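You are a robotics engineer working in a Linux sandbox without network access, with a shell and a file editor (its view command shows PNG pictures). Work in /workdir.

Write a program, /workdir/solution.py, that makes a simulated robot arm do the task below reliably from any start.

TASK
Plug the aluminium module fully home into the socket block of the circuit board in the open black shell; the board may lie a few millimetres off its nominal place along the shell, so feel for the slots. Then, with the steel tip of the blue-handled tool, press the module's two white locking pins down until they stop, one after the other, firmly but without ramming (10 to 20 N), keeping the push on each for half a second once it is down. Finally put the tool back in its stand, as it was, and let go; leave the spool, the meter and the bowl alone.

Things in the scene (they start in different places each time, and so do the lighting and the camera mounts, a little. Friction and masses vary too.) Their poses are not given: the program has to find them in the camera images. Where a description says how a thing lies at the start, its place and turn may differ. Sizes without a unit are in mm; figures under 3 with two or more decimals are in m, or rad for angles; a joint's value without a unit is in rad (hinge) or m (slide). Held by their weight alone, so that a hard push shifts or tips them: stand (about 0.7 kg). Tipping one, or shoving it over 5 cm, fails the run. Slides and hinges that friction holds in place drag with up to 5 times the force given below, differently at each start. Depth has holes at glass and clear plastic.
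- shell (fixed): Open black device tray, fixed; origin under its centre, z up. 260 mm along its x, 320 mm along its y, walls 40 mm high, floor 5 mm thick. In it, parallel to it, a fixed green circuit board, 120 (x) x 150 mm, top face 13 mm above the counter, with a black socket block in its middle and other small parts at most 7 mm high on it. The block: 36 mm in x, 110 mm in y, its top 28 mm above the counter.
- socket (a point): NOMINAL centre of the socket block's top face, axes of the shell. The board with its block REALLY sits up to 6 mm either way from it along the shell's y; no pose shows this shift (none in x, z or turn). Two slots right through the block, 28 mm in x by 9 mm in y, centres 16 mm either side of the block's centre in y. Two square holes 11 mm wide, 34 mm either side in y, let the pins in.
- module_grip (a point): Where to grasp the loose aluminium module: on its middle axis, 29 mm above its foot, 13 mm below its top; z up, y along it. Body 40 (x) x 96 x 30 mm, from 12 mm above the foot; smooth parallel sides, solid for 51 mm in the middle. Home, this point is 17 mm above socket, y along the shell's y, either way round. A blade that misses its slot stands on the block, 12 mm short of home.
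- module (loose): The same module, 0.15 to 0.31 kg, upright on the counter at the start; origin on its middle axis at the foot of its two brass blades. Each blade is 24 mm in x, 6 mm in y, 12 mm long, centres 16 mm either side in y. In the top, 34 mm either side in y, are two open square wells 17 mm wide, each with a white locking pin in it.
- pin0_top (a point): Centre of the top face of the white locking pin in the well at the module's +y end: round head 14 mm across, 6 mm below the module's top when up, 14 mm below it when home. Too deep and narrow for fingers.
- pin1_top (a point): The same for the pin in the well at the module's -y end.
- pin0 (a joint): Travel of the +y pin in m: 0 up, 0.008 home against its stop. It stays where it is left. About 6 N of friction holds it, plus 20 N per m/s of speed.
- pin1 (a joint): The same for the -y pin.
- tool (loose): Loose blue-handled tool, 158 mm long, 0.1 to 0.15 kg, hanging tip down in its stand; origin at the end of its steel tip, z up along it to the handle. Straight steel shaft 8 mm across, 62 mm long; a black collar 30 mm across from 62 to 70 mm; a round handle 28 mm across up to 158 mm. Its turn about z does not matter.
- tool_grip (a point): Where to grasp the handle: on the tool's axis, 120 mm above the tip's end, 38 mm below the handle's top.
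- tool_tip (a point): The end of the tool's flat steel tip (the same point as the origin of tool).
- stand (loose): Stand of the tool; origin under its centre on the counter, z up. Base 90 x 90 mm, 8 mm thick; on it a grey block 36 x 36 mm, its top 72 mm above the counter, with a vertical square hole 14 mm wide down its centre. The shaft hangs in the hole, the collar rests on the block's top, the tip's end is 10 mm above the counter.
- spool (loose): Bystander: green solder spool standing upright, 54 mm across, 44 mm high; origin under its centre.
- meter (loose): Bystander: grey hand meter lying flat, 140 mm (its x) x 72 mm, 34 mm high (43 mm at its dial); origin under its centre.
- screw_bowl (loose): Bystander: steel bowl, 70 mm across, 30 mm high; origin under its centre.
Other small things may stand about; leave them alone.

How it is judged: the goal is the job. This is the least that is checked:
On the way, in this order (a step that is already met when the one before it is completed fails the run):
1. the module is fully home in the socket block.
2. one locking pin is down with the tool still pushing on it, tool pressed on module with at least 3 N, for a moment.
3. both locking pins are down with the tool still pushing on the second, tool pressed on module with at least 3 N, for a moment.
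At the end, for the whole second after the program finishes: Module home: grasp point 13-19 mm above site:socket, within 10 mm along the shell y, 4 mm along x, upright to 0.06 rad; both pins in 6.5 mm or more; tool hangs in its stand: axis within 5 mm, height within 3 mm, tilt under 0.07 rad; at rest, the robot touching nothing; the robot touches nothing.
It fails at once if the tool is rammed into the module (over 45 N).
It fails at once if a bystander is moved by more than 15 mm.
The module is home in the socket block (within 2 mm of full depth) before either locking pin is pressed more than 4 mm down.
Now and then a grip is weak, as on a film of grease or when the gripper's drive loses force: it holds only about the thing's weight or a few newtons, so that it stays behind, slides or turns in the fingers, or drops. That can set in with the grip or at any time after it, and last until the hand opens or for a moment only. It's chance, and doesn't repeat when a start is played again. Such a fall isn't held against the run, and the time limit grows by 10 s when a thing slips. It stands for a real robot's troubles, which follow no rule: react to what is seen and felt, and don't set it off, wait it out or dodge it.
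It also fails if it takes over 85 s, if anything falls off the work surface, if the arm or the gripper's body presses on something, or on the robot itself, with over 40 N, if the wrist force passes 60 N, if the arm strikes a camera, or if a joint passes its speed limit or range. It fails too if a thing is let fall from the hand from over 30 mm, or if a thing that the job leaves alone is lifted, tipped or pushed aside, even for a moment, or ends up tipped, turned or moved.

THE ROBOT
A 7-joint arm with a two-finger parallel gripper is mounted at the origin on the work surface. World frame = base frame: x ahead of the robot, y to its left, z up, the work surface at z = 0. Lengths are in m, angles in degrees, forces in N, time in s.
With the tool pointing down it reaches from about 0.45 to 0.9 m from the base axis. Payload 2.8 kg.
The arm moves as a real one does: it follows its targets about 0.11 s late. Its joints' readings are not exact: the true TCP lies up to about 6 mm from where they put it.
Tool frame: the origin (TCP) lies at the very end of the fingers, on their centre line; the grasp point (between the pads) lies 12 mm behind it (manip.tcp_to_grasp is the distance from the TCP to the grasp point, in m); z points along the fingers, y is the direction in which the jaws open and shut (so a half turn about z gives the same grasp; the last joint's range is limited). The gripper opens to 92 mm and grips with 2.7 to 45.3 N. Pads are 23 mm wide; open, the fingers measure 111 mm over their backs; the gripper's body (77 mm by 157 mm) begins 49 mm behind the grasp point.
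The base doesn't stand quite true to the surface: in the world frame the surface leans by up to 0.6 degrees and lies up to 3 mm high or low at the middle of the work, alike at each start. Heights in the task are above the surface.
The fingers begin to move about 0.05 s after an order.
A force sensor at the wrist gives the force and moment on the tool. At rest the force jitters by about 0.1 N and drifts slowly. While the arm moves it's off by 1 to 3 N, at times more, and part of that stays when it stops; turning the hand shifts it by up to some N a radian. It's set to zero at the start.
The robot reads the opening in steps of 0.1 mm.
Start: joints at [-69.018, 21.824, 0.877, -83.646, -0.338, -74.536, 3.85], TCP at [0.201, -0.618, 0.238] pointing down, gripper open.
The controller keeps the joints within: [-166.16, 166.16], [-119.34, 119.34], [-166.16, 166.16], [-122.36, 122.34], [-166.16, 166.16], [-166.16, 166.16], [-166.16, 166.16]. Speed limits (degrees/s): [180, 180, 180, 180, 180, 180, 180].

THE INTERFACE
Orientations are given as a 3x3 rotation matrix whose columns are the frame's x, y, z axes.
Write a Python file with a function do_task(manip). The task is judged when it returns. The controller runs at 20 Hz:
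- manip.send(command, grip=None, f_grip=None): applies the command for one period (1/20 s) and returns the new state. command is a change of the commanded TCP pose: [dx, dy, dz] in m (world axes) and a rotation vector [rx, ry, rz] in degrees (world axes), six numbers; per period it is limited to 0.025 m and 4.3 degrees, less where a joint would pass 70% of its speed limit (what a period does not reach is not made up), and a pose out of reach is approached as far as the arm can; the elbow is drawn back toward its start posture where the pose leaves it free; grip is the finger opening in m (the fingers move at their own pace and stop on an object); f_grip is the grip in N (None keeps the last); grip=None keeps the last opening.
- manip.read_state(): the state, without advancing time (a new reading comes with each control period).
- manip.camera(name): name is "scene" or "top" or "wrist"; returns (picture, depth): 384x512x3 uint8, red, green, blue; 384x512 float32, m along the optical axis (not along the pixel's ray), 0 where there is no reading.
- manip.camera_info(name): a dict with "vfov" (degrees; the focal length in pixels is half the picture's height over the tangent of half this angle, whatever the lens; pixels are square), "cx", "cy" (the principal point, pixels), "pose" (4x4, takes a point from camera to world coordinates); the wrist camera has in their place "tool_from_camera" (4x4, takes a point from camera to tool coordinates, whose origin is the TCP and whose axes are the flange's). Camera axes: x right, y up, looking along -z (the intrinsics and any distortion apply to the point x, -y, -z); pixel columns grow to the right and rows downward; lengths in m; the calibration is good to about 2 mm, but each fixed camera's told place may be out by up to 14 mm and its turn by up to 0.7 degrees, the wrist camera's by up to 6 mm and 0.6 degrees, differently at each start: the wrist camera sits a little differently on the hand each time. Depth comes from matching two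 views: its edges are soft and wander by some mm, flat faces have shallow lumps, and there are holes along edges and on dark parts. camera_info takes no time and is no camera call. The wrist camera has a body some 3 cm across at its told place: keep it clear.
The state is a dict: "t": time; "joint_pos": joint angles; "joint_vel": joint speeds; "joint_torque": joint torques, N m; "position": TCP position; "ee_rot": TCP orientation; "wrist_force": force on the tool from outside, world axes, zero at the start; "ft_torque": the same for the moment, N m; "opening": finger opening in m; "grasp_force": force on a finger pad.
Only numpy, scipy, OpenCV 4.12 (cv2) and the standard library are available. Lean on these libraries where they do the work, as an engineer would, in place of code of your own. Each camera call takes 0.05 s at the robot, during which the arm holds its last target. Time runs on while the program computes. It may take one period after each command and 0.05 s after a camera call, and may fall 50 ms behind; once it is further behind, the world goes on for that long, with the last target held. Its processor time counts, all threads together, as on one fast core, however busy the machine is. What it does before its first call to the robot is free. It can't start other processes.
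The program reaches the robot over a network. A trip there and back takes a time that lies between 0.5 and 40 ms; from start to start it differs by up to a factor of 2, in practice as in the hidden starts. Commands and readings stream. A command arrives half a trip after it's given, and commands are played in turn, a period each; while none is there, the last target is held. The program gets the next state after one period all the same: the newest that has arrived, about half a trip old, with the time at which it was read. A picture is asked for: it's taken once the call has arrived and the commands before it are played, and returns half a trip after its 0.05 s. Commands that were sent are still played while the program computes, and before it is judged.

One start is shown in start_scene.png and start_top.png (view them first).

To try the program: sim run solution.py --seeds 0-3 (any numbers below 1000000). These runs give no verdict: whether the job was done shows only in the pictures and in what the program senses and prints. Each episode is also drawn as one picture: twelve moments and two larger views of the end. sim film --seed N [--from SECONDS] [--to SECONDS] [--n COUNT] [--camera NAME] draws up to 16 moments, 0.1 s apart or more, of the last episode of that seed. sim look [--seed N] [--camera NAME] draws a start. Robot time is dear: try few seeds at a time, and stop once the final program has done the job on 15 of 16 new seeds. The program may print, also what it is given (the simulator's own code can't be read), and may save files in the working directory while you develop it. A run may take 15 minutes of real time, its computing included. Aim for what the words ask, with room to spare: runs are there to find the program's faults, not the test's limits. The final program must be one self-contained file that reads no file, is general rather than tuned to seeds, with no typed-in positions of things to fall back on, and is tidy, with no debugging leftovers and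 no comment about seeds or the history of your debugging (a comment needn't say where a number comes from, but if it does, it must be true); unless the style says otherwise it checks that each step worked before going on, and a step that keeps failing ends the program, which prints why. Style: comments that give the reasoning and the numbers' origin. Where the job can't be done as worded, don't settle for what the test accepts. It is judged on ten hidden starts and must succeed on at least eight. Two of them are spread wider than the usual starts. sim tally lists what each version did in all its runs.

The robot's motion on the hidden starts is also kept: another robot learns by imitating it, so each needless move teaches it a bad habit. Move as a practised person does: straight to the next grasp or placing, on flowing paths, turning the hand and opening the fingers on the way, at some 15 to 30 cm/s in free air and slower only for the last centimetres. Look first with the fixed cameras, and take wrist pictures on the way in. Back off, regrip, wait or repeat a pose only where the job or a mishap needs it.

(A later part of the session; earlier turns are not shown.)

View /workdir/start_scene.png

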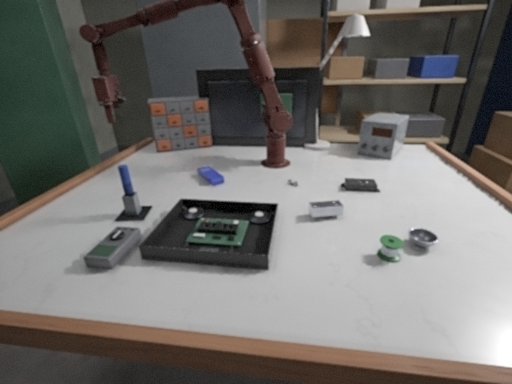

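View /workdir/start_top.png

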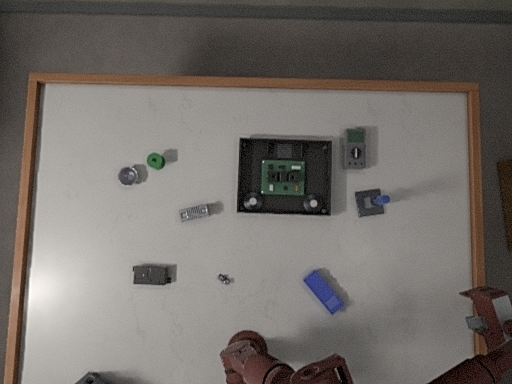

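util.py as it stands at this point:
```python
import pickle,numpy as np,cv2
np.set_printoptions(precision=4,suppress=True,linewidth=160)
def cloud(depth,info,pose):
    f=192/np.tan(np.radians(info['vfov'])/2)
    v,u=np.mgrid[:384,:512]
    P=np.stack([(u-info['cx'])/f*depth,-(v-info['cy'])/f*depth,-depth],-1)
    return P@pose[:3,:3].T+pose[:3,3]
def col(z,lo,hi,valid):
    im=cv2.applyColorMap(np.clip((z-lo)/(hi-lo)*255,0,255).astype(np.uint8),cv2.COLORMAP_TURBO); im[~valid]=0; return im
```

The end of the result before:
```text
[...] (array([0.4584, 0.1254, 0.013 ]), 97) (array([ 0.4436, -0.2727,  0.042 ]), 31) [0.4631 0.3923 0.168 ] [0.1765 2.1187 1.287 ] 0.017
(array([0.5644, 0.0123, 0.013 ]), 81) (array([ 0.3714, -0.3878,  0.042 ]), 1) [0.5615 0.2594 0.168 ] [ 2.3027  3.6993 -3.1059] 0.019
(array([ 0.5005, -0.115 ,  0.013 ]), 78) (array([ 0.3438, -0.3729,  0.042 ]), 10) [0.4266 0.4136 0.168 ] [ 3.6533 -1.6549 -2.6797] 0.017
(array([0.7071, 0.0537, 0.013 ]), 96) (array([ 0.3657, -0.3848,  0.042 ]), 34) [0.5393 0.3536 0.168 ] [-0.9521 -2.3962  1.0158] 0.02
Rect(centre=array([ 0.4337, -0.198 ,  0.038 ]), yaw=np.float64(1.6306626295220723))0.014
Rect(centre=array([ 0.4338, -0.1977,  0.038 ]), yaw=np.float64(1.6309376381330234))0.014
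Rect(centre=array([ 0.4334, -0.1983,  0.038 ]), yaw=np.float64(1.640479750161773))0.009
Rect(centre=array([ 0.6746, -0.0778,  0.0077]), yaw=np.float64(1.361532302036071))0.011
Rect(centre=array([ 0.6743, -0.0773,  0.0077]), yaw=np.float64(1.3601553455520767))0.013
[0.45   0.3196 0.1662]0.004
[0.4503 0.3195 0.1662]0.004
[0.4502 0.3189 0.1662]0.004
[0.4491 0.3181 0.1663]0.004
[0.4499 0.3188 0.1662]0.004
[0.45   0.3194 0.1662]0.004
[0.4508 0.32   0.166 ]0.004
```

```bash
cd /workdir; cat > c_held.py <<'E'
def held_module(view):
    """The module's top face in the hand's frame (z up), from its end that the camera sees."""
    inside = view.valid & (np.abs(view.y) < 0.026) & (view.z > -0.01) & (view.z < 0.05) & (view.x < 0.07)
    middle = inside & (np.abs(view.y) < 0.017) & (view.x > 0)
    if middle.sum() < 1500:
        return None
    plane = fit_plane(view.points[middle], (0.008, 0.004, 0.002, 0.001))
    top = morph(inside & (np.abs(view.above(plane)) < 0.005), cv2.MORPH_CLOSE, 3)
    for patch in blobs(morph(top, cv2.MORPH_OPEN, 5), 1500):
        edge = view.cast(outline(patch, np.zeros_like(top)), plane)
        edge = edge[edge[:, 0] > FINGER_FRONT + 0.005]
        if len(edge) > 40:
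            end = np.percentile(edge[:, 0], 90)
            fit = fit_rectangle(edge, MODULE_SIZE, (end - MODULE_SIZE[0] / 2, 0.0), 0.0)
            if fit:
                normal = np.array([-plane[0], -plane[1], 1.0])
                return on_plane(fit[0], plane), normal / np.linalg.norm(normal)
    return None


def held_tool(view):
    """The tool's tip and axis in the hand's frame (z up), from a cylinder fitted to the handle."""
    handle = view.around((0, 0), 0.05) & (np.abs(view.y) < 0.018) & (view.z > -0.09) & (view.z < 0.06)
    handle = morph(handle & (blueness(view) > 0.2), cv2.MORPH_OPEN, 3)
    if handle.sum() < 800:
        return None
    points = view.points[handle].astype(float) * 1000
    sample = points[::len(points) // 500 + 1]

    def axis(p):
        direction = np.array([p[2], p[3], 100.0])
        return np.array([p[0], p[1], 0.0]), direction / np.linalg.norm(direction)

    def off_surface(p):
        origin, direction = axis(p)
        return np.linalg.norm(np.cross(sample - origin, direction), axis=1) - 1000 * HANDLE_RADIUS

    start = [np.median(sample[:, 0]) - 11, 0, 0, 0]
    fit = least_squares(off_surface, start, loss="cauchy", f_scale=0.5, max_nfev=20, xtol=1e-4)
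    if np.median(np.abs(fit.fun)) > 1.5:
        return None
    origin, direction = axis(fit.x)
    collar = np.percentile((points - origin) @ direction, 0.5)
    return (origin + collar * direction) / 1000 - (TOOL_LENGTH - HANDLE_LENGTH) * direction, direction


E
cat > d_move.py <<'E'
# ---------------------------------------------------------------- moving

PERIOD = 0.05
LAG = 0.115                     # from a command to its reading, measured
CRUISE, TURN_RATE = 0.28, np.radians(75)  # the controller allows 86 degrees/s
RAMP = 0.35                     # time to reach a stroke's top speed
INNER_REACH = 0.50              # keeps paths clear of the 0.45 m limit


class Stroke:
    """A straight move and turn with soft ends. Strokes that overlap in time add up to a curve."""

    def __init__(self, shift, turn=(0, 0, 0), speed=CRUISE, least_time=0.15):
        self.shift, self.turn = np.array(shift, float), np.array(turn, float)
        flat_out = max(np.linalg.norm(self.shift) / speed, np.linalg.norm(self.turn) / TURN_RATE)
        self.duration = max(flat_out + RAMP if flat_out > RAMP else 2 * np.sqrt(flat_out * RAMP), least_time)
        self.bow = np.zeros(3)
        self.start = 0.0

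    def progress(self, time):
        ramp = min(RAMP, self.duration / 2)

        def run(t):
            rising = np.clip(t, 0, ramp)
            return (rising - ramp / np.pi * np.sin(np.pi * rising / ramp)) / 2 + np.maximum(t - ramp, 0)

        t = time - self.start
        return (run(t) - run(t - self.duration + ramp)) / (self.duration - ramp)

    def offset(self, time):
        s = np.asarray(self.progress(time))[..., None]
        return s * self.shift + 4 * s * (1 - s) * self.bow

    @property
    def end(self):
        return self.start + self.duration


class Arm:
    """Plays strokes on the robot, in the frame of its own readings, and takes pictures."""

    def __init__(self, manip):
        self.manip = manip
        self.state = manip.read_state()
        self.clock = 0.0            # time played so far; it stands still during a picture
        self.strokes = []
        self.anchor = self.position, self.rotation  # where the unfinished strokes start from
        self.sent = self.anchor
        self.trail = [(self.state["t"], self.position)]
        self.drift = np.zeros(3)
        self.grip, self.grip_force = None, None
        info = manip.camera_info("wrist")
        self.mount, self.rays = np.array(info["tool_from_camera"]), pixel_rays(info)
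        self.top_info = manip.camera_info("top")
        self.top_rays = pixel_rays(self.top_info)

    position = property(lambda self: np.array(self.state["position"]))
    rotation = property(lambda self: np.array(self.state["ee_rot"]))
    force = property(lambda self: np.array(self.state["wrist_force"]))
    goal = property(lambda self: self.pose_at(self.end)[0])
    goal_rotation = property(lambda self: self.pose_at(self.end)[1])
    end = property(lambda self: max([self.clock] + [stroke.end for stroke in self.strokes]))

    @property
    def yaw(self):
        jaws = self.goal_rotation[:, 1]
        return np.arctan2(jaws[0], -jaws[1])

    def pose_at(self, time):
        position, rotation = self.anchor
        for stroke in self.strokes:
            position = position + stroke.offset(time)
            rotation = Rotation.from_rotvec(stroke.progress(time) * stroke.turn).as_matrix() @ rotation
        return position, rotation

    def add(self, stroke, delay=0.0):
        stroke.start = self.clock + delay
        self.strokes.append(stroke)
        return stroke

    def turn_to(self, rotation):
        return Rotation.from_matrix(rotation @ self.goal_rotation.T).as_rotvec()

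    def step(self, nudge=(0, 0, 0), free=True):
        self.clock += PERIOD
        self.anchor = self.anchor[0] + nudge, self.anchor[1]
        position, rotation = self.pose_at(self.clock)
        if self.clock >= self.end:
            self.anchor, self.strokes = (position, rotation), []
        aim = position - self.drift
        turn = Rotation.from_matrix(rotation @ self.sent[1].T).as_rotvec(degrees=True)
        self.state = self.manip.send(np.append(aim - self.sent[0], turn), grip=self.grip, f_grip=self.grip_force)
        now = self.state["t"]
        self.trail = self.trail[-12:] + [(now - PERIOD, self.sent[0]), (now, aim)]
        self.sent = aim, rotation
        if free:
            self.learn_drift()

    def learn_drift(self):
        """Commands are changes, so a standing offset between them and the readings has to be learnt.

        It is learnt only while the hand is slow, where an inexact LAG does not matter.
        """
        times, aims = map(np.array, zip(*self.trail))
        times = np.maximum.accumulate(times)
        due = np.array([np.interp(self.state["t"] - LAG, times, aims[:, i]) for i in range(3)])
        speed = np.linalg.norm(aims[-1] - aims[0]) / max(times[-1] - times[0], PERIOD)
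        self.drift += 0.12 / (1 + (speed / 0.07) ** 2) * (self.position - due - self.drift)

    def play(self, until=None, watch=None):
        until = self.end if until is None else until
        while self.clock < until - 1e-6:
            self.step()
            if watch:
                watch()

    def halt(self):
        self.anchor, self.strokes = self.pose_at(self.clock), []

    def move(self, position, rotation=None, speed=CRUISE, least_time=0.15):
        turn = np.zeros(3) if rotation is None else self.turn_to(rotation)
        return self.add(Stroke(position - self.goal, turn, speed, least_time))

    def travel(self, target, rotation, floor):
        """Plan up, across and down as one curve that stays above floor(path) while moving sideways."""
        start = self.goal
        across = Stroke((target - start) * [1, 1, 0], self.turn_to(rotation))
        middle = (start + target) * [0.5, 0.5, 0]
        least_reach = min(INNER_REACH, flat_distance(start, (0, 0)), flat_distance(target, (0, 0)))
        across.bow = middle * max(0.0, least_reach / np.linalg.norm(middle) - 1)
        times = np.linspace(0, across.duration, 60)
        path = start + across.offset(times)
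        need = np.where(flat_distance(path, start) > 0.001, floor(path), -1.0)
        top = max(start[2], target[2], need.max())
        rise = Stroke((top - start[2]) * UP)
        sink = Stroke((target[2] - top) * UP, speed=0.15)
        wait = next(d for d in np.arange(0, rise.duration + PERIOD, PERIOD)
                    if np.all(start[2] + rise.offset(times + d)[:, 2] >= need - 0.001))
        # The descent outlasts the crossing a little, so the hand comes in from above.
        earliest = max(0.0, across.duration + 0.25 - sink.duration)
        late = next(d for d in np.arange(earliest, across.duration + 0.5, PERIOD)
                    if np.all(top + sink.offset(times - d)[:, 2] >= need - 0.001))
        self.add(rise)
        self.add(across, wait)
        self.add(sink, wait + late)
        return across

    def calibrate(self):
        self.mount = calibrated_mount(View(*self.manip.camera("wrist"), self.rays, self.mount), self.mount)

    def survey(self):
        picture, depth = self.manip.camera("top")
        return Survey(View(picture, cv2.medianBlur(depth, 3), self.top_rays, np.array(self.top_info["pose"])))

    def look(self):
        """A wrist view in world coordinates, and the hand's frame (z up) when it was taken."""
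        before = self.manip.read_state()
        picture, depth = self.manip.camera("wrist")
        after = self.state = self.manip.read_state()
        # The picture is taken one period before the reading that comes back with it.
        s = np.clip(1 - PERIOD / max(after["t"] - before["t"], 1e-3), 0, 1)
        position = (1 - s) * np.array(before["position"]) + s * np.array(after["position"])
        rotation = Rotation.from_matrix([before["ee_rot"], after["ee_rot"]]).mean([1 - s, s]).as_matrix()
        view = View(picture, depth, self.rays, transform(rotation, position) @ self.mount)
        return view, transform(rotation * [1, -1, -1], position)


E
cat > ex2.py <<'E'
def do_task(m):
    np.set_printoptions(precision=4,suppress=True)
    a=Arm(m); s=a.survey(); a.calibrate()
    board,mod,tool=s.board(),s.module(),s.tool_top()
    def floor(base,avoid=True):
        return lambda p: np.where((flat_distance(p,tool)<.14)&avoid,.2,base)
    def near(yaw): return a.yaw+half_turns_off(yaw-a.yaw)
    a.grip=.066
    a.travel(mod.centre+.05*UP,pointing_down(near(mod.yaw)),floor(.08)); a.play(a.end-.25)
    v,h=a.look(); mod=find_module(v,mod.centre); print('mod',mod,a.drift)
    a.move(mod.centre-.0245*UP,pointing_down(near(mod.yaw)),speed=.12); a.play(); 
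    a.grip,a.grip_force=.02,40; a.play(a.clock+.7); print(a.state['opening'],a.state['grasp_force'],a.force)
    v,h=a.look(); print('held',held_module(v.in_frame(h)))
    a.travel(board.centre+.07*UP,pointing_down(near(board.yaw)),floor(.075)); a.play(a.end-.1)
    for dz in(.012,.004):
        v,h=a.look(); hm=held_module(v.in_frame(h)); board=find_board(v,board); print('held',hm,board,a.drift)
        R=pointing_down(near(board.yaw)); 
        a.move(board.centre+(.015+.042+dz)*UP-R*[1,-1,-1]@hm[0],R,speed=.1); a.play(); a.play(a.clock+.2)
    def push(F,depth,v=.004):
        f0=a.force; z0=a.goal[2]
        while (a.force-f0)[2]<F and z0-a.goal[2]<depth: a.step(-v*PERIOD*UP,False)
        for i in range(12): a.step(free=False)
        print('push',len(m.log),z0,a.goal,a.position,a.force-f0)
    push(10,.025,.006)
    v,h=a.look(); print('held',held_module(v.in_frame(h)),find_board(v,board))
    a.grip=.066; a.play(a.clock+.4)
    a.move(a.goal+.06*UP); a.play()
    v,h=a.look(); mod=find_module(v,board.centre+.045*UP); print('mod',mod,find_board(v,board))
    a.travel(tool+.04*UP,pointing_down(a.yaw),floor(.08)); a.play(a.end-.1)
    v,h=a.look(); tool=find_tool_top(v,tool); print('tool',tool)
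    a.move(tool-.0495*UP,speed=.12); a.play(); a.grip=.01; a.play(a.clock+.8); print(a.state['opening'],a.state['grasp_force'],a.force)
    home=a.goal
    v,h=a.look(); print('held',held_tool(v.in_frame(h)))
    for sg in(1,-1):
        pin=mod.centre+sg*.034*heading(mod.yaw)
        a.travel(pin+(.1085+.012)*UP,pointing_down(a.yaw),floor(.2 if sg>0 else pin[2]+.115,False)); a.play(); a.play(a.clock+.2)
        v,h=a.look(); ht=held_tool(v.in_frame(h)); m2=find_module(v,mod.centre); print('held',ht,m2)
        a.move(pin-.003*UP-h[:3,:3]@ht[0],speed=.08); a.play(); a.play(a.clock+.3)
        push(20,.022)
        v,h=a.look()
    a.travel(home+.075*UP,pointing_down(a.yaw),floor(.19,False)); a.play(); a.play(a.clock+.2)
    v,h=a.look(); print('held',held_tool(v.in_frame(h)))
    push(4,.02,.02)
    a.move(home+.003*UP,speed=.1); a.play(); push(3,.008,.008)
    a.grip=.066; a.play(a.clock+.4); a.move(a.goal+.07*UP); a.play();v,h=a.look(); print(find_tool_top(v,tool))
E
cat a_head.py b_see.py c_held.py d_move.py ex2.py rec.py > dev.py; sim run dev.py --seeds 0
```

```text
seed 0: ran (43.49 s, 0.07 s of it while the program computed)
  peaks (forces smoothed over 0.04 s; joint_speed as a share of its limit): {'wrist_N': 21.05, 'joint_speed': 0.26}
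  printed:
    mod Rect(centre=array([ 0.4335, -0.1982,  0.0381]), yaw=np.float64(1.636558277824273)) [-0.0001 -0.0005  0.0008]
    0.039861 39.93018865585327 [-0.8632  0.0413  3.9177]
    held (array([ 0.0002, -0.0002,  0.0244]), array([ 0.031 , -0.0013,  0.9995]))
    held (array([ 0.0002, -0.0001,  0.0242]), array([ 0.0304, -0.0027,  0.9995])) Rect(centre=array([ 0.6742, -0.077 ,  0.0077]), yaw=np.float64(1.3576018653213087)) [-0.0011 -0.0017  0.0026]
    held (array([0.0003, 0.    , 0.0242]), array([ 0.0295, -0.0039,  0.9996])) Rect(centre=array([ 0.6739, -0.0768,  0.0077]), yaw=np.float64(1.3600656118134935)) [-0.0005 -0.0018  0.0034]
    push 217 0.04454022967134433 [ 0.674  -0.0765  0.0259] [ 0.6752 -0.0768  0.0289] [-1.7477  0.4258 11.1346]
    held (array([ 0.0002, -0.    ,  0.0243]), array([ 0.0259, -0.003 ,  0.9997])) Rect(centre=array([ 0.6738, -0.0766,  0.0077]), yaw=np.float64(1.3612080744467834))
    mod Rect(centre=array([ 0.6759, -0.0765,  0.0528]), yaw=np.float64(1.3586146665864032)) Rect(centre=array([ 0.674 , -0.077 ,  0.0077]), yaw=np.float64(1.3624905406369143))
    tool [0.4515 0.3184 0.166 ]
    0.026961 39.97892517596483 [-0.0663  0.0685 -0.6611]
    held (array([-0.0019,  0.0003, -0.1075]), array([-0.0041, -0.0031,  1.    ]))
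    held (array([-0.0024,  0.0009, -0.1074]), array([-0.0015, -0.0086,  1.    ])) Rect(centre=array([ 0.6769, -0.0765,  0.0529]), yaw=np.float64(1.364855307547314))
    push 518 0.15724030611645162 [ 0.6823 -0.0446  0.1352] [ 0.6854 -0.0454  0.1456] [-4.1231  0.8821 21.5125]
    held (array([-0.0021,  0.001 , -0.1071]), array([-0.0034, -0.0085,  1.    ])) None
    push 668 0.15697945473011127 [ 0.6679 -0.111   0.138 ] [ 0.6707 -0.1121  0.1453] [-3.9238  0.9554 21.0931]
    held (array([-0.0019,  0.0001, -0.1061]), array([-0.0044, -0.0018,  1.    ]))
    push 758 0.19147425937652574 [0.4515 0.3184 0.1715] [0.4506 0.318  0.1698] [ 0.3374  0.1966 -0.1761]
    push 800 0.11947425937652582 [0.4515 0.3184 0.1147] [0.4516 0.3185 0.1157] [-0.1206  0.6422  8.3569]
    [0.4526 0.3187 0.1658]
    saved 430911
seed 0 drawn, picture: /workdir/pics/film_14_0.png
1 run
```

View /workdir/pics/film_14_0.png

```bash
cd /workdir; cp d/run_430911.pkl d/ex2.pkl; cat > show.py <<'E'
from util import *
import sys
r=pickle.load(open(sys.argv[1],'rb'))
idx=[int(i) for i in sys.argv[2:]] or range(2,len(r['pics']))
ims=[]
for i in idx:
    n,(im,dp),a,b,k=r['pics'][i]
    x=(255*(im[:,:,::-1]/255.)**.7).astype(np.uint8).copy()
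    cv2.putText(x,f"{i} t={a['t']:.1f}",(5,20),0,.6,(0,0,255),2)
    if len(sys.argv)>2: ims+=[x,col(dp,.08,.3,dp>0)]
    else: ims.append(x)
while len(ims)%4: ims.append(ims[0]*0)
cv2.imwrite('d/v.png',np.vstack([np.hstack(ims[i:i+4]) for i in range(0,len(ims),4)]))
E
python3 show.py d/ex2.pkl 4 5 7 9 10 11 12 13 14 15
cat > tr.py <<'E'
from util import *
import sys
r=pickle.load(open(sys.argv[1],'rb')); t0,t1=float(sys.argv[2]),float(sys.argv[3]); st=int(sys.argv[4]) if len(sys.argv)>4 else 1
p=np.array(r['pics'][0][2]['position'])
for i,(c,g,f,s) in enumerate(r['log']):
    p=p+c[:3]
    if t0<=s['t']<=t1 and i%st==0: print(i,'%.2f'%s['t'],'cz %.1f'%(p[2]*1e3),(s['position']*1e3).round(1),s['wrist_force'].round(1),s['ft_torque'].round(2),'%.1f %.0f'%(s['opening']*1e3,s['grasp_force']))
E
python3 tr.py d/ex2.pkl 3 12.2 3; echo; python3 tr.py d/ex2.pkl 21 35.5 3
```

View /workdir/d/v.png

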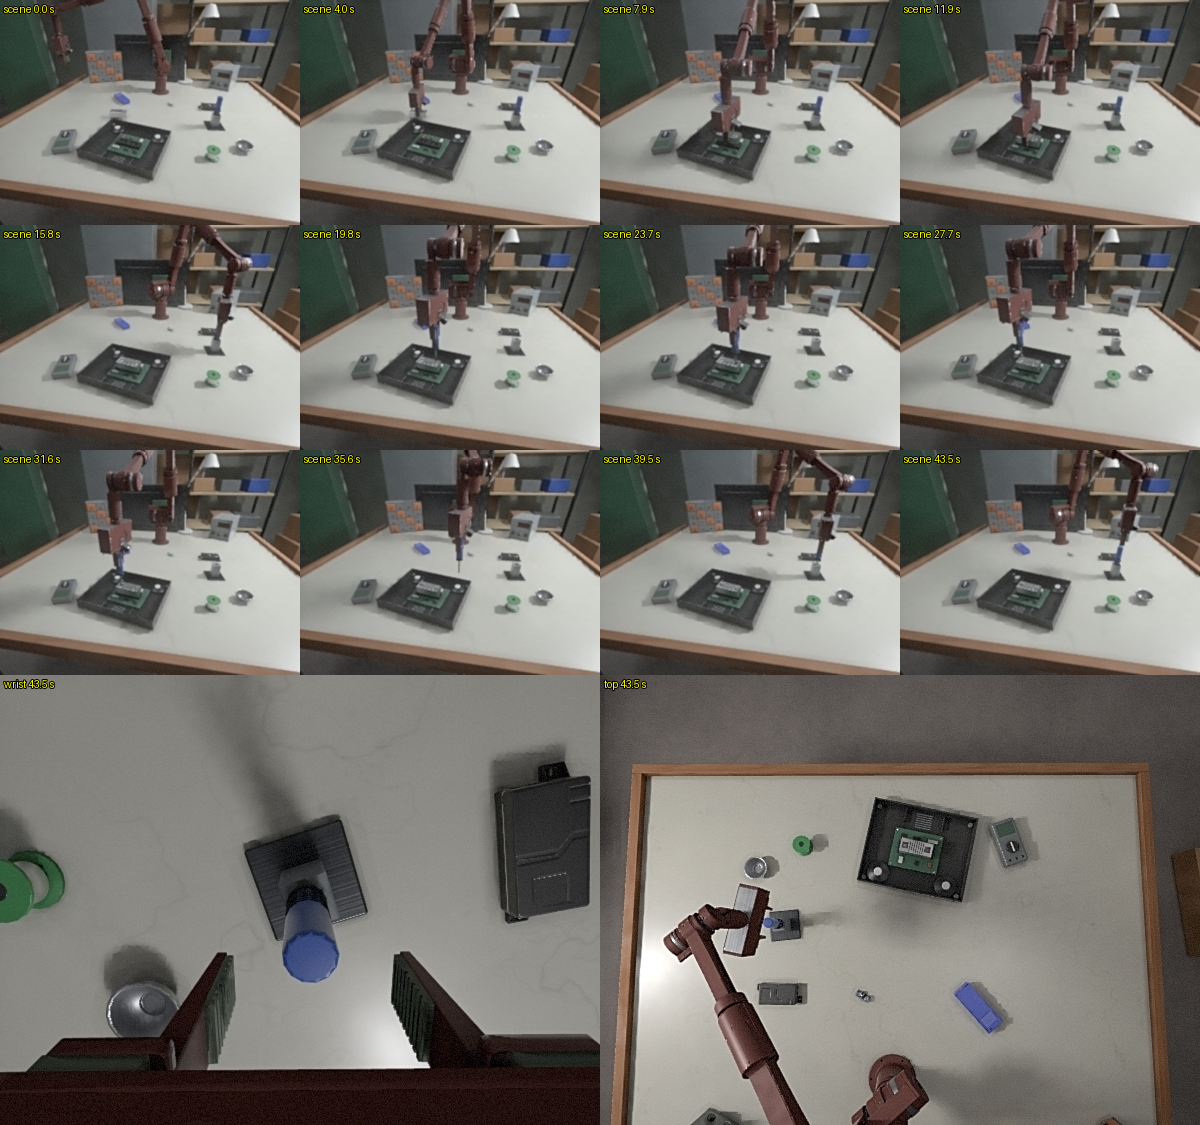

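```text
57 3.10 cz 17.5 [ 434.7 -199.4   32.3] [0.9 1.  0.6] [0.01 0.   0.02] 66.0 0
60 3.25 cz 11.6 [ 433.3 -199.2   18.7] [ 0.2 -0.3  0.2] [ 0.   -0.   -0.01] 66.0 0
63 3.40 cz 11.2 [ 433.1 -199.    14.7] [-0.  -0.2  0.3] [ 0.01  0.01 -0.01] 66.0 0
66 3.55 cz 11.0 [ 432.6 -198.6   14.1] [ 0.2 -0.3  0.1] [ 0.    0.01 -0.02] 42.2 0
69 3.70 cz 10.9 [ 432.6 -198.6   14. ] [-0.3 -0.2  2.5] [-0.04  0.06  0.02] 39.9 40
72 3.85 cz 10.8 [ 433.  -198.6   14. ] [-0.7  0.   3.4] [ 0.03  0.2  -0.02] 39.9 40
75 4.00 cz 10.6 [ 433.6 -198.7   14. ] [-1.2  0.3  3.7] [ 0.03  0.21 -0.01] 39.9 40
78 4.22 cz 12.6 [ 433.8 -198.7   14. ] [-0.7 -0.   3.9] [ 0.02  0.19 -0.  ] 39.9 40
81 4.38 cz 35.0 [ 432.7 -198.4   17.2] [-0.6  1.  -4.2] [ 0.02  0.   -0.01] 39.9 40
84 4.53 cz 67.9 [ 431.2 -198.2   43.5] [ 0.8  1.4 -3.7] [-0.   -0.01  0.01] 39.9 40
87 4.67 cz 80.2 [ 434.6 -197.6   72.7] [-0.5 -1.6 -1.8] [-0.01  0.05  0.  ] 39.9 40
90 4.83 cz 80.5 [ 449.7 -193.    82.9] [-0.9 -1.4 -3.2] [-0.12  0.14 -0.01] 39.9 40
93 4.97 cz 80.5 [ 485.  -174.8   83.7] [ 0.1 -1.8 -2.5] [-0.06  0.04  0.  ] 39.9 40
96 5.12 cz 80.5 [ 523.8 -153.4   83.6] [-2.6 -0.4 -3.9] [0.01 0.01 0.01] 39.9 40
99 5.28 cz 80.4 [ 561.5 -135.3   83.4] [ 0.1 -1.7 -3. ] [ 0.    0.   -0.01] 39.9 40
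102 5.42 cz 80.4 [ 599.3 -116.9   83.3] [-0.6  0.5 -3.4] [-0.    0.01  0.  ] 39.9 40
105 5.58 cz 80.4 [637.  -98.6  83.2] [-0.8 -0.1 -1.4] [-0.   -0.03  0.02] 39.9 40
108 5.72 cz 80.4 [670.1 -82.6  83. ] [ 1.9 -0.7 -1.5] [ 0.07 -0.06  0.01] 39.9 40
111 5.88 cz 80.4 [681.1 -76.8  82.8] [ 0.7 -0.4 -2.3] [ 0.03 -0.04  0.01] 39.9 40
114 6.09 cz 80.3 [681.7 -76.8  83.6] [ 0.4  0.  -2.7] [-0.   -0.01  0.  ] 39.9 40
117 6.24 cz 75.6 [680.9 -78.1  83.3] [-0.7  0.  -2.5] [0.02 0.06 0.  ] 39.9 40
120 6.39 cz 62.9 [683.2 -79.   77.9] [ 0.3 -0.4 -2.2] [-0.01 -0.   -0.01] 39.9 40
123 6.54 cz 51.7 [677.3 -77.8  63.6] [-0.6 -1.  -2.8] [ 0.01 -0.    0.  ] 39.9 40
126 6.69 cz 49.1 [674.1 -77.   54. ] [ 1.   0.  -2.6] [ 0.01  0.01 -0.01] 39.9 40
129 6.84 cz 49.1 [674.3 -76.9  52.5] [ 0.2 -0.1 -2.5] [0. 0. 0.] 39.9 40
132 7.07 cz 49.0 [674.3 -76.8  52.5] [ 0.1 -0.1 -2.5] [-0.    0.    0.01] 39.9 40
135 7.22 cz 43.7 [674.7 -76.8  51.5] [ 0.1  0.2 -2.3] [ 0.01 -0.   -0.  ] 39.9 40
138 7.37 cz 41.2 [674.  -76.5  45.9] [ 0.3  0.1 -2.8] [0.01 0.02 0.  ] 39.9 40
141 7.52 cz 41.2 [673.8 -76.5  44.3] [ 0.4 -0.2 -2.6] [ 0.   -0.01 -0.01] 39.9 40
144 7.67 cz 40.6 [673.7 -76.5  44.3] [ 0.2 -0.  -2.8] [ 0.01 -0.01  0.01] 39.9 40
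147 7.82 cz 39.7 [673.8 -76.5  43.6] [ 0.4  0.3 -2.6] [0.   0.01 0.01] 39.9 40
150 7.97 cz 38.8 [674.  -76.5  42.8] [ 0.2 -0.1 -2.6] [-0.01  0.02  0.  ] 39.9 40
153 8.12 cz 37.9 [674.2 -76.5  42. ] [ 0.1  0.1 -2.4] [-0.   -0.    0.01] 39.9 40
156 8.27 cz 37.0 [674.3 -76.6  41.2] [ 0.3  0.1 -2.5] [ 0.   -0.01  0.01] 39.9 40
159 8.42 cz 36.1 [674.3 -76.8  40.5] [ 0.2 -0.4 -2.2] [-0.04 -0.01 -0.  ] 39.9 40
162 8.57 cz 35.2 [673.9 -76.7  39.1] [ 0.4 -0.4 -2.7] [-0.07  0.01  0.  ] 39.9 40
165 8.72 cz 34.3 [673.9 -76.7  38.2] [ 0.2 -0.5 -2.2] [-0.05  0.02  0.  ] 39.9 40
168 8.87 cz 33.4 [673.9 -76.7  37.3] [-0.  -0.3 -2.8] [-0.05  0.01 -0.01] 39.9 40
171 9.02 cz 32.5 [674.  -76.7  36.5] [ 0.1 -0.4 -2.3] [-0.07  0.02 -0.  ] 39.9 40
174 9.17 cz 31.6 [674.  -76.7  35.6] [ 0.2 -0.5 -2.5] [-0.05  0.03  0.02] 39.9 40
177 9.32 cz 30.7 [674.  -76.7  34.7] [ 0.2 -0.5 -2.7] [-0.05  0.02  0.01] 39.9 40
180 9.47 cz 29.8 [674.  -76.7  33.8] [ 0.2 -0.6 -2.4] [-0.04  0.01  0.01] 39.9 40
183 9.62 cz 28.9 [674.  -76.7  32.9] [ 0.4 -0.5 -2.4] [-0.04  0.02 -0.  ] 39.9 40
186 9.77 cz 28.0 [674.  -76.7  32. ] [-0.1 -0.3 -2.4] [-0.06  0.03  0.  ] 39.9 40
189 9.92 cz 27.1 [674.  -76.7  31.1] [ 0.1 -0.3 -2.6] [-0.06 -0.   -0.01] 39.9 40
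192 10.07 cz 26.2 [674.  -76.7  30.2] [ 0.1 -0.4 -2.5] [-0.04  0.01 -0.  ] 39.9 40
195 10.22 cz 25.3 [674.  -76.7  29.3] [-0.1 -0.3 -2.3] [-0.04  0.01 -0.01] 39.9 40
198 10.37 cz 24.4 [674.2 -76.7  29.1] [-0.6 -0.3  0.8] [-0.13  0.2  -0.  ] 39.9 40
201 10.52 cz 23.5 [674.6 -76.7  29. ] [-0.9 -0.1  4.3] [-0.26  0.37 -0.02] 39.9 40
204 10.67 cz 22.6 [674.9 -76.7  28.9] [-1.2  0.1  8.1] [-0.23  0.55 -0.02] 39.9 40
207 10.82 cz 22.6 [675.2 -76.8  28.9] [-1.7  0.3  9. ] [-0.2   0.61 -0.04] 39.9 40
210 10.97 cz 22.6 [675.2 -76.8  28.9] [-1.7  0.3  9.1] [-0.2   0.6  -0.03] 39.9 40
213 11.12 cz 22.6 [675.2 -76.8  28.9] [-1.7  0.2  8.8] [-0.19  0.57 -0.03] 39.9 40
216 11.27 cz 22.6 [675.2 -76.8  28.9] [-1.4  0.3  8.6] [-0.2   0.54 -0.02] 39.9 40
219 11.48 cz 22.1 [675.5 -76.1  26.7] [ 0.3  0.1 -0.6] [ 0.01 -0.01  0.01] 52.0 0
222 11.63 cz 22.2 [673.5 -76.1  25.1] [ 0.1 -0.4  0.6] [-0.01 -0.    0.01] 65.4 0
225 11.78 cz 22.7 [673.5 -76.   25.1] [ 0.6 -0.1  0.3] [ 0.01 -0.01  0.  ] 65.9 0
228 11.93 cz 37.4 [672.8 -75.9  25.3] [ 1.1 -0.6 -0.6] [-0.01 -0.01 -0.01] 66.0 0
231 12.08 cz 68.8 [670.9 -76.   44.3] [ 1.   0.  -1.1] [ 0.01 -0.01 -0.01] 66.0 0

405 21.07 cz 151.7 [682.3 -44.7 154.8] [ 0.3 -0.2 -0.9] [ 0.01 -0.02  0.  ] 27.0 40
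408 21.22 cz 151.1 [682.3 -44.7 154.3] [ 0.5 -0.3 -0.1] [ 0.01  0.03 -0.01] 27.0 40
411 21.37 cz 150.5 [682.6 -44.8 154.2] [-0.6  0.2  3.1] [ 0.05  0.21 -0.  ] 27.0 40
414 21.52 cz 149.9 [682.7 -44.8 154.2] [-1.   0.1  5. ] [0.08 0.33 0.01] 27.0 40
417 21.67 cz 149.3 [682.8 -44.8 154.1] [-1.2  0.4  6.1] [0.08 0.41 0.01] 27.0 40
420 21.82 cz 148.7 [683.  -44.9 154.1] [-1.2  0.4  7.2] [0.09 0.45 0.02] 27.0 40
423 21.97 cz 148.1 [683.1 -44.9 154. ] [-1.6  0.4  8.3] [0.11 0.49 0.01] 27.0 40
426 22.12 cz 147.5 [683.2 -45.  154. ] [-1.8  0.3  9.5] [0.11 0.62 0.01] 27.0 40
429 22.27 cz 146.9 [683.5 -45.  154. ] [-2.1  0.6 10.6] [ 0.14  0.62 -0.01] 27.0 40
432 22.42 cz 146.3 [683.5 -45.  153.8] [-2.5  0.5 11.1] [0.14 0.73 0.  ] 27.0 40
435 22.57 cz 145.7 [683.5 -45.  153.3] [-2.4  0.4 11.2] [0.15 0.72 0.01] 27.0 40
438 22.72 cz 145.1 [683.5 -45.  152.8] [-2.4  0.4 11.2] [ 0.16  0.74 -0.01] 27.0 40
441 22.87 cz 144.5 [683.6 -45.  152.4] [-1.8  0.8 11. ] [0.13 0.71 0.  ] 27.0 40
444 23.02 cz 143.9 [683.6 -45.  152. ] [-2.5  0.5 11.3] [0.15 0.71 0.02] 27.0 40
447 23.17 cz 143.3 [683.6 -45.  151.5] [-2.5  0.5 11. ] [ 0.12  0.72 -0.01] 27.0 40
450 23.32 cz 142.7 [683.6 -45.  151.1] [-2.4  0.5 11.1] [ 0.15  0.76 -0.01] 27.0 40
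453 23.47 cz 142.1 [683.7 -45.  150.7] [-2.4  0.2 11. ] [0.13 0.71 0.02] 27.0 40
456 23.62 cz 141.5 [683.7 -45.  150.3] [-2.4  0.4 10.9] [0.13 0.72 0.02] 27.0 40
459 23.77 cz 140.9 [683.6 -45.  149.9] [-2.5  0.5 11.1] [ 0.15  0.73 -0.  ] 27.0 40
462 23.92 cz 140.3 [683.7 -45.1 149.5] [-2.3  0.1 10.9] [0.12 0.7  0.  ] 27.0 40
465 24.07 cz 139.7 [683.7 -45.  149.1] [-2.6  0.6 10.9] [ 0.12  0.73 -0.  ] 27.0 40
468 24.22 cz 139.1 [683.7 -45.  148.7] [-2.2  0.5 11.3] [0.14 0.74 0.02] 27.0 40
471 24.37 cz 138.5 [683.8 -45.1 148.4] [-2.4  0.6 11. ] [0.14 0.7  0.01] 27.0 40
474 24.52 cz 137.9 [683.8 -45.1 148.1] [-2.5  0.2 11.2] [0.12 0.71 0.01] 27.0 40
477 24.67 cz 137.3 [683.9 -45.1 147.7] [-2.5  0.5 11. ] [ 0.1   0.67 -0.01] 27.0 40
480 24.82 cz 136.7 [683.9 -45.1 147.1] [-2.6  0.4 10.9] [0.15 0.69 0.  ] 27.0 40
483 24.97 cz 136.1 [683.9 -45.1 146.5] [-2.5  0.6 11.2] [ 0.13  0.69 -0.  ] 27.0 40
486 25.12 cz 135.5 [683.9 -45.1 145.9] [-2.6  0.1 11.7] [ 0.14  0.75 -0.  ] 27.0 40
489 25.27 cz 134.9 [684.2 -45.1 145.9] [-2.4  0.1 12.3] [ 0.16  0.74 -0.  ] 27.0 40
492 25.42 cz 134.3 [684.2 -45.2 145.8] [-3.   0.6 14.1] [ 0.17  0.88 -0.01] 27.0 40
495 25.57 cz 133.7 [684.5 -45.3 145.8] [-2.9  0.2 14.6] [0.15 0.88 0.01] 27.0 40
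498 25.72 cz 133.1 [684.7 -45.3 145.7] [-3.6  0.8 16. ] [0.16 0.97 0.  ] 27.1 40
501 25.87 cz 132.5 [684.8 -45.3 145.7] [-3.9  0.6 17.7] [0.2  1.1  0.02] 27.1 40
504 26.02 cz 131.9 [685.1 -45.4 145.7] [-3.8  0.5 18.5] [0.19 1.09 0.01] 27.1 40
507 26.17 cz 131.7 [685.2 -45.4 145.6] [-4.3  0.7 20. ] [0.23 1.2  0.02] 27.1 40
510 26.32 cz 131.7 [685.2 -45.4 145.6] [-4.4  0.5 20.2] [ 0.23  1.26 -0.  ] 27.1 40
513 26.47 cz 131.7 [685.3 -45.4 145.6] [-4.2  0.6 20.5] [ 0.24  1.26 -0.02] 27.1 40
516 26.62 cz 131.7 [685.3 -45.4 145.6] [-4.5  0.7 20.5] [0.22 1.28 0.01] 27.1 40
519 26.83 cz 133.2 [685.5 -45.4 145.6] [-4.1  0.7 20.6] [0.2  1.15 0.  ] 27.1 40
522 26.98 cz 152.4 [684.8 -45.2 146. ] [-0.3 -0.8  5.4] [-0.1  -0.03  0.01] 27.0 40
525 27.13 cz 166.1 [678.4 -44.9 156.2] [ 0.7  0.4 -0.8] [0.03 0.   0.  ] 27.0 40
528 27.28 cz 167.1 [679.7 -54.6 167.5] [ 2.   0.9 -2.2] [ 0.12 -0.12 -0.  ] 27.0 40
531 27.43 cz 167.4 [674.4 -85.9 170.8] [ 0.2 -0.9 -0.6] [-0.01 -0.   -0.01] 27.0 40
534 27.58 cz 167.5 [ 667.  -114.2  171.4] [-1.5 -1.4 -0.1] [-0.18  0.19 -0.  ] 27.0 40
537 27.73 cz 167.8 [ 668.  -109.5  170.8] [ 0.2 -0.1 -1.2] [ 0.03 -0.02  0.01] 27.0 40
540 27.88 cz 168.5 [ 668.1 -107.8  171.1] [-0.1 -0.2 -1.2] [ 0.01  0.02 -0.  ] 27.0 40
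543 28.03 cz 169.1 [ 668.  -107.6  171.3] [ 0.3  0.1 -0.6] [ 0.01  0.   -0.01] 27.0 40
546 28.26 cz 167.7 [ 667.5 -109.2  171.4] [-0.2  0.2 -1.4] [ 0.01 -0.01 -0.  ] 27.0 40
549 28.41 cz 159.9 [ 668.9 -110.5  171.4] [-0.3 -0.5 -0.3] [ 0.01  0.04 -0.01] 27.0 40
552 28.56 cz 153.3 [ 670.1 -111.5  164.3] [-0.1 -0.7 -1.5] [-0.01 -0.03  0.03] 27.0 40
555 28.71 cz 152.5 [ 667.6 -111.5  157.5] [ 0.2  0.1 -1.3] [-0. -0.  0.] 27.0 40
558 28.86 cz 152.5 [ 667.6 -111.5  156.3] [ 0.2  0.2 -0.8] [-0.01  0.01 -0.02] 27.0 40
561 29.01 cz 152.6 [ 667.7 -111.3  156.1] [ 0.4  0.2 -0.9] [-0.01 -0.   -0.01] 27.0 40
564 29.16 cz 152.0 [ 667.7 -111.2  155.8] [ 0.7 -0.4 -0.7] [-0.   -0.   -0.01] 27.0 40
567 29.31 cz 151.4 [ 667.7 -111.2  155.1] [-0.1 -0.  -0.7] [-0.01  0.   -0.01] 27.0 40
570 29.46 cz 150.8 [ 667.7 -111.2  154.5] [-0.   0.2 -0.9] [-0.   -0.02  0.01] 27.0 40
573 29.61 cz 150.2 [ 667.8 -111.2  154. ] [ 0.2  0.2 -0.6] [0.04 0.02 0.  ] 27.0 40
576 29.76 cz 149.6 [ 667.9 -111.3  154. ] [-0.2  0.4  1.6] [0.04 0.14 0.01] 27.0 40
579 29.91 cz 149.0 [ 668.1 -111.3  153.9] [-0.6  0.4  3.3] [ 0.06  0.25 -0.02] 27.0 40
582 30.06 cz 148.4 [ 668.2 -111.4  153.8] [-1.4  0.6  6.6] [0.13 0.44 0.01] 27.0 40
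585 30.21 cz 147.8 [ 668.4 -111.4  153.8] [-1.6  0.3  7.6] [ 0.15  0.49 -0.01] 27.0 40
588 30.36 cz 147.2 [ 668.6 -111.5  153.7] [-1.8  0.3  8.6] [0.15 0.53 0.01] 27.0 40
591 30.51 cz 146.6 [ 668.7 -111.6  153.7] [-2.2  0.6  9.7] [ 0.17  0.6  -0.01] 27.0 40
594 30.66 cz 146.0 [ 669.  -111.6  153.6] [-2.   0.4 11.2] [ 0.2   0.69 -0.01] 27.0 40
597 30.81 cz 145.4 [ 669.  -111.6  153.2] [-2.5  0.7 11.3] [0.19 0.68 0.01] 27.0 40
600 30.96 cz 144.8 [ 669.  -111.6  152.6] [-2.4  0.4 11.5] [0.18 0.71 0.02] 27.0 40
603 31.11 cz 144.2 [ 669.  -111.6  152. ] [-2.3  0.4 11. ] [0.18 0.71 0.  ] 27.0 40
606 31.26 cz 143.6 [ 669.  -111.6  151.4] [-2.3  0.8 10.9] [ 0.2   0.7  -0.01] 27.0 40
609 31.41 cz 143.0 [ 669.  -111.6  150.8] [-2.3  0.7 11.3] [0.2  0.69 0.01] 27.0 40
612 31.56 cz 142.4 [ 669.  -111.6  150.2] [-2.3  0.6 11.2] [0.19 0.71 0.  ] 27.0 40
615 31.71 cz 141.8 [ 669.  -111.6  149.6] [-2.5  0.7 10.9] [0.2 0.7 0. ] 27.0 40
618 31.86 cz 141.2 [ 668.9 -111.6  149. ] [-2.3  0.7 11.2] [ 0.2   0.7  -0.01] 27.0 40
621 32.01 cz 140.6 [ 668.9 -111.6  148.4] [-2.6  0.8 11.2] [0.2 0.7 0. ] 27.0 40
624 32.16 cz 140.0 [ 668.9 -111.6  147.7] [-2.3  0.8 11.4] [0.22 0.71 0.01] 27.0 40
627 32.31 cz 139.4 [ 668.9 -111.6  147.1] [-1.8  0.3 10.7] [0.22 0.73 0.02] 27.0 40
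630 32.46 cz 138.8 [ 668.9 -111.6  146.5] [-2.4  0.8 11.3] [0.2  0.73 0.  ] 27.0 40
633 32.61 cz 138.2 [ 668.9 -111.6  145.9] [-2.3  0.5 11.2] [0.19 0.71 0.02] 27.0 40
636 32.76 cz 137.6 [ 669.2 -111.7  145.6] [-2.3  0.6 12.3] [0.2  0.71 0.  ] 27.0 40
639 32.91 cz 137.0 [ 669.4 -111.8  145.6] [-2.6  0.7 13.2] [ 0.21  0.79 -0.01] 27.0 40
642 33.06 cz 136.4 [ 669.4 -111.8  145.5] [-3.3  0.8 14.6] [0.26 0.89 0.01] 27.0 40
645 33.21 cz 135.8 [ 669.7 -111.9  145.5] [-3.   1.1 15.6] [ 0.29  0.94 -0.  ] 27.1 40
648 33.36 cz 135.2 [ 669.9 -111.9  145.5] [-3.4  0.9 17. ] [0.3  1.02 0.  ] 27.1 40
651 33.51 cz 134.6 [ 669.9 -112.   145.4] [-4.4  1.4 18.6] [ 0.31  1.05 -0.  ] 27.1 40
654 33.66 cz 134.0 [ 670.3 -112.1  145.4] [-4.   1.1 19. ] [0.34 1.16 0.  ] 27.1 40
657 33.81 cz 133.8 [ 670.3 -112.1  145.3] [-4.1  1.3 20.4] [0.36 1.23 0.  ] 27.1 40
660 33.96 cz 133.8 [ 670.3 -112.1  145.3] [-4.3  1.1 20.6] [ 0.39  1.25 -0.02] 27.1 40
663 34.11 cz 133.8 [ 670.3 -112.1  145.3] [-4.6  1.5 20.7] [0.36 1.28 0.01] 27.1 40
666 34.26 cz 133.8 [ 670.4 -112.1  145.3] [-4.6  1.1 20.8] [0.34 1.28 0.01] 27.1 40
669 34.48 cz 135.3 [ 670.7 -112.2  145.3] [-3.5  1.1 19.9] [ 0.29  1.04 -0.  ] 27.1 40
672 34.62 cz 156.1 [ 670.1 -111.9  145.7] [-0.1 -0.1  6. ] [-0.02 -0.04 -0.  ] 27.0 40
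675 34.77 cz 181.4 [ 663.5 -110.6  159.7] [ 1.1  1.2 -0.2] [ 0. -0. -0.] 27.0 40
678 34.92 cz 185.8 [ 665.4 -110.2  181.5] [ 0.2  0.6 -0.3] [-0.01  0.    0.  ] 27.0 40
681 35.08 cz 186.3 [ 657.5 -100.5  188.5] [ 1.9 -2.9 -1.2] [-0.21 -0.03 -0.01] 27.0 40
684 35.23 cz 186.5 [641.8 -58.5 189.2] [ 0.2 -0.6 -0.2] [-0.   -0.01  0.01] 27.0 40
687 35.38 cz 186.5 [622.9 -18.8 189.7] [ 1.2  0.6 -0.8] [-0.01 -0.01  0.01] 27.0 40
```

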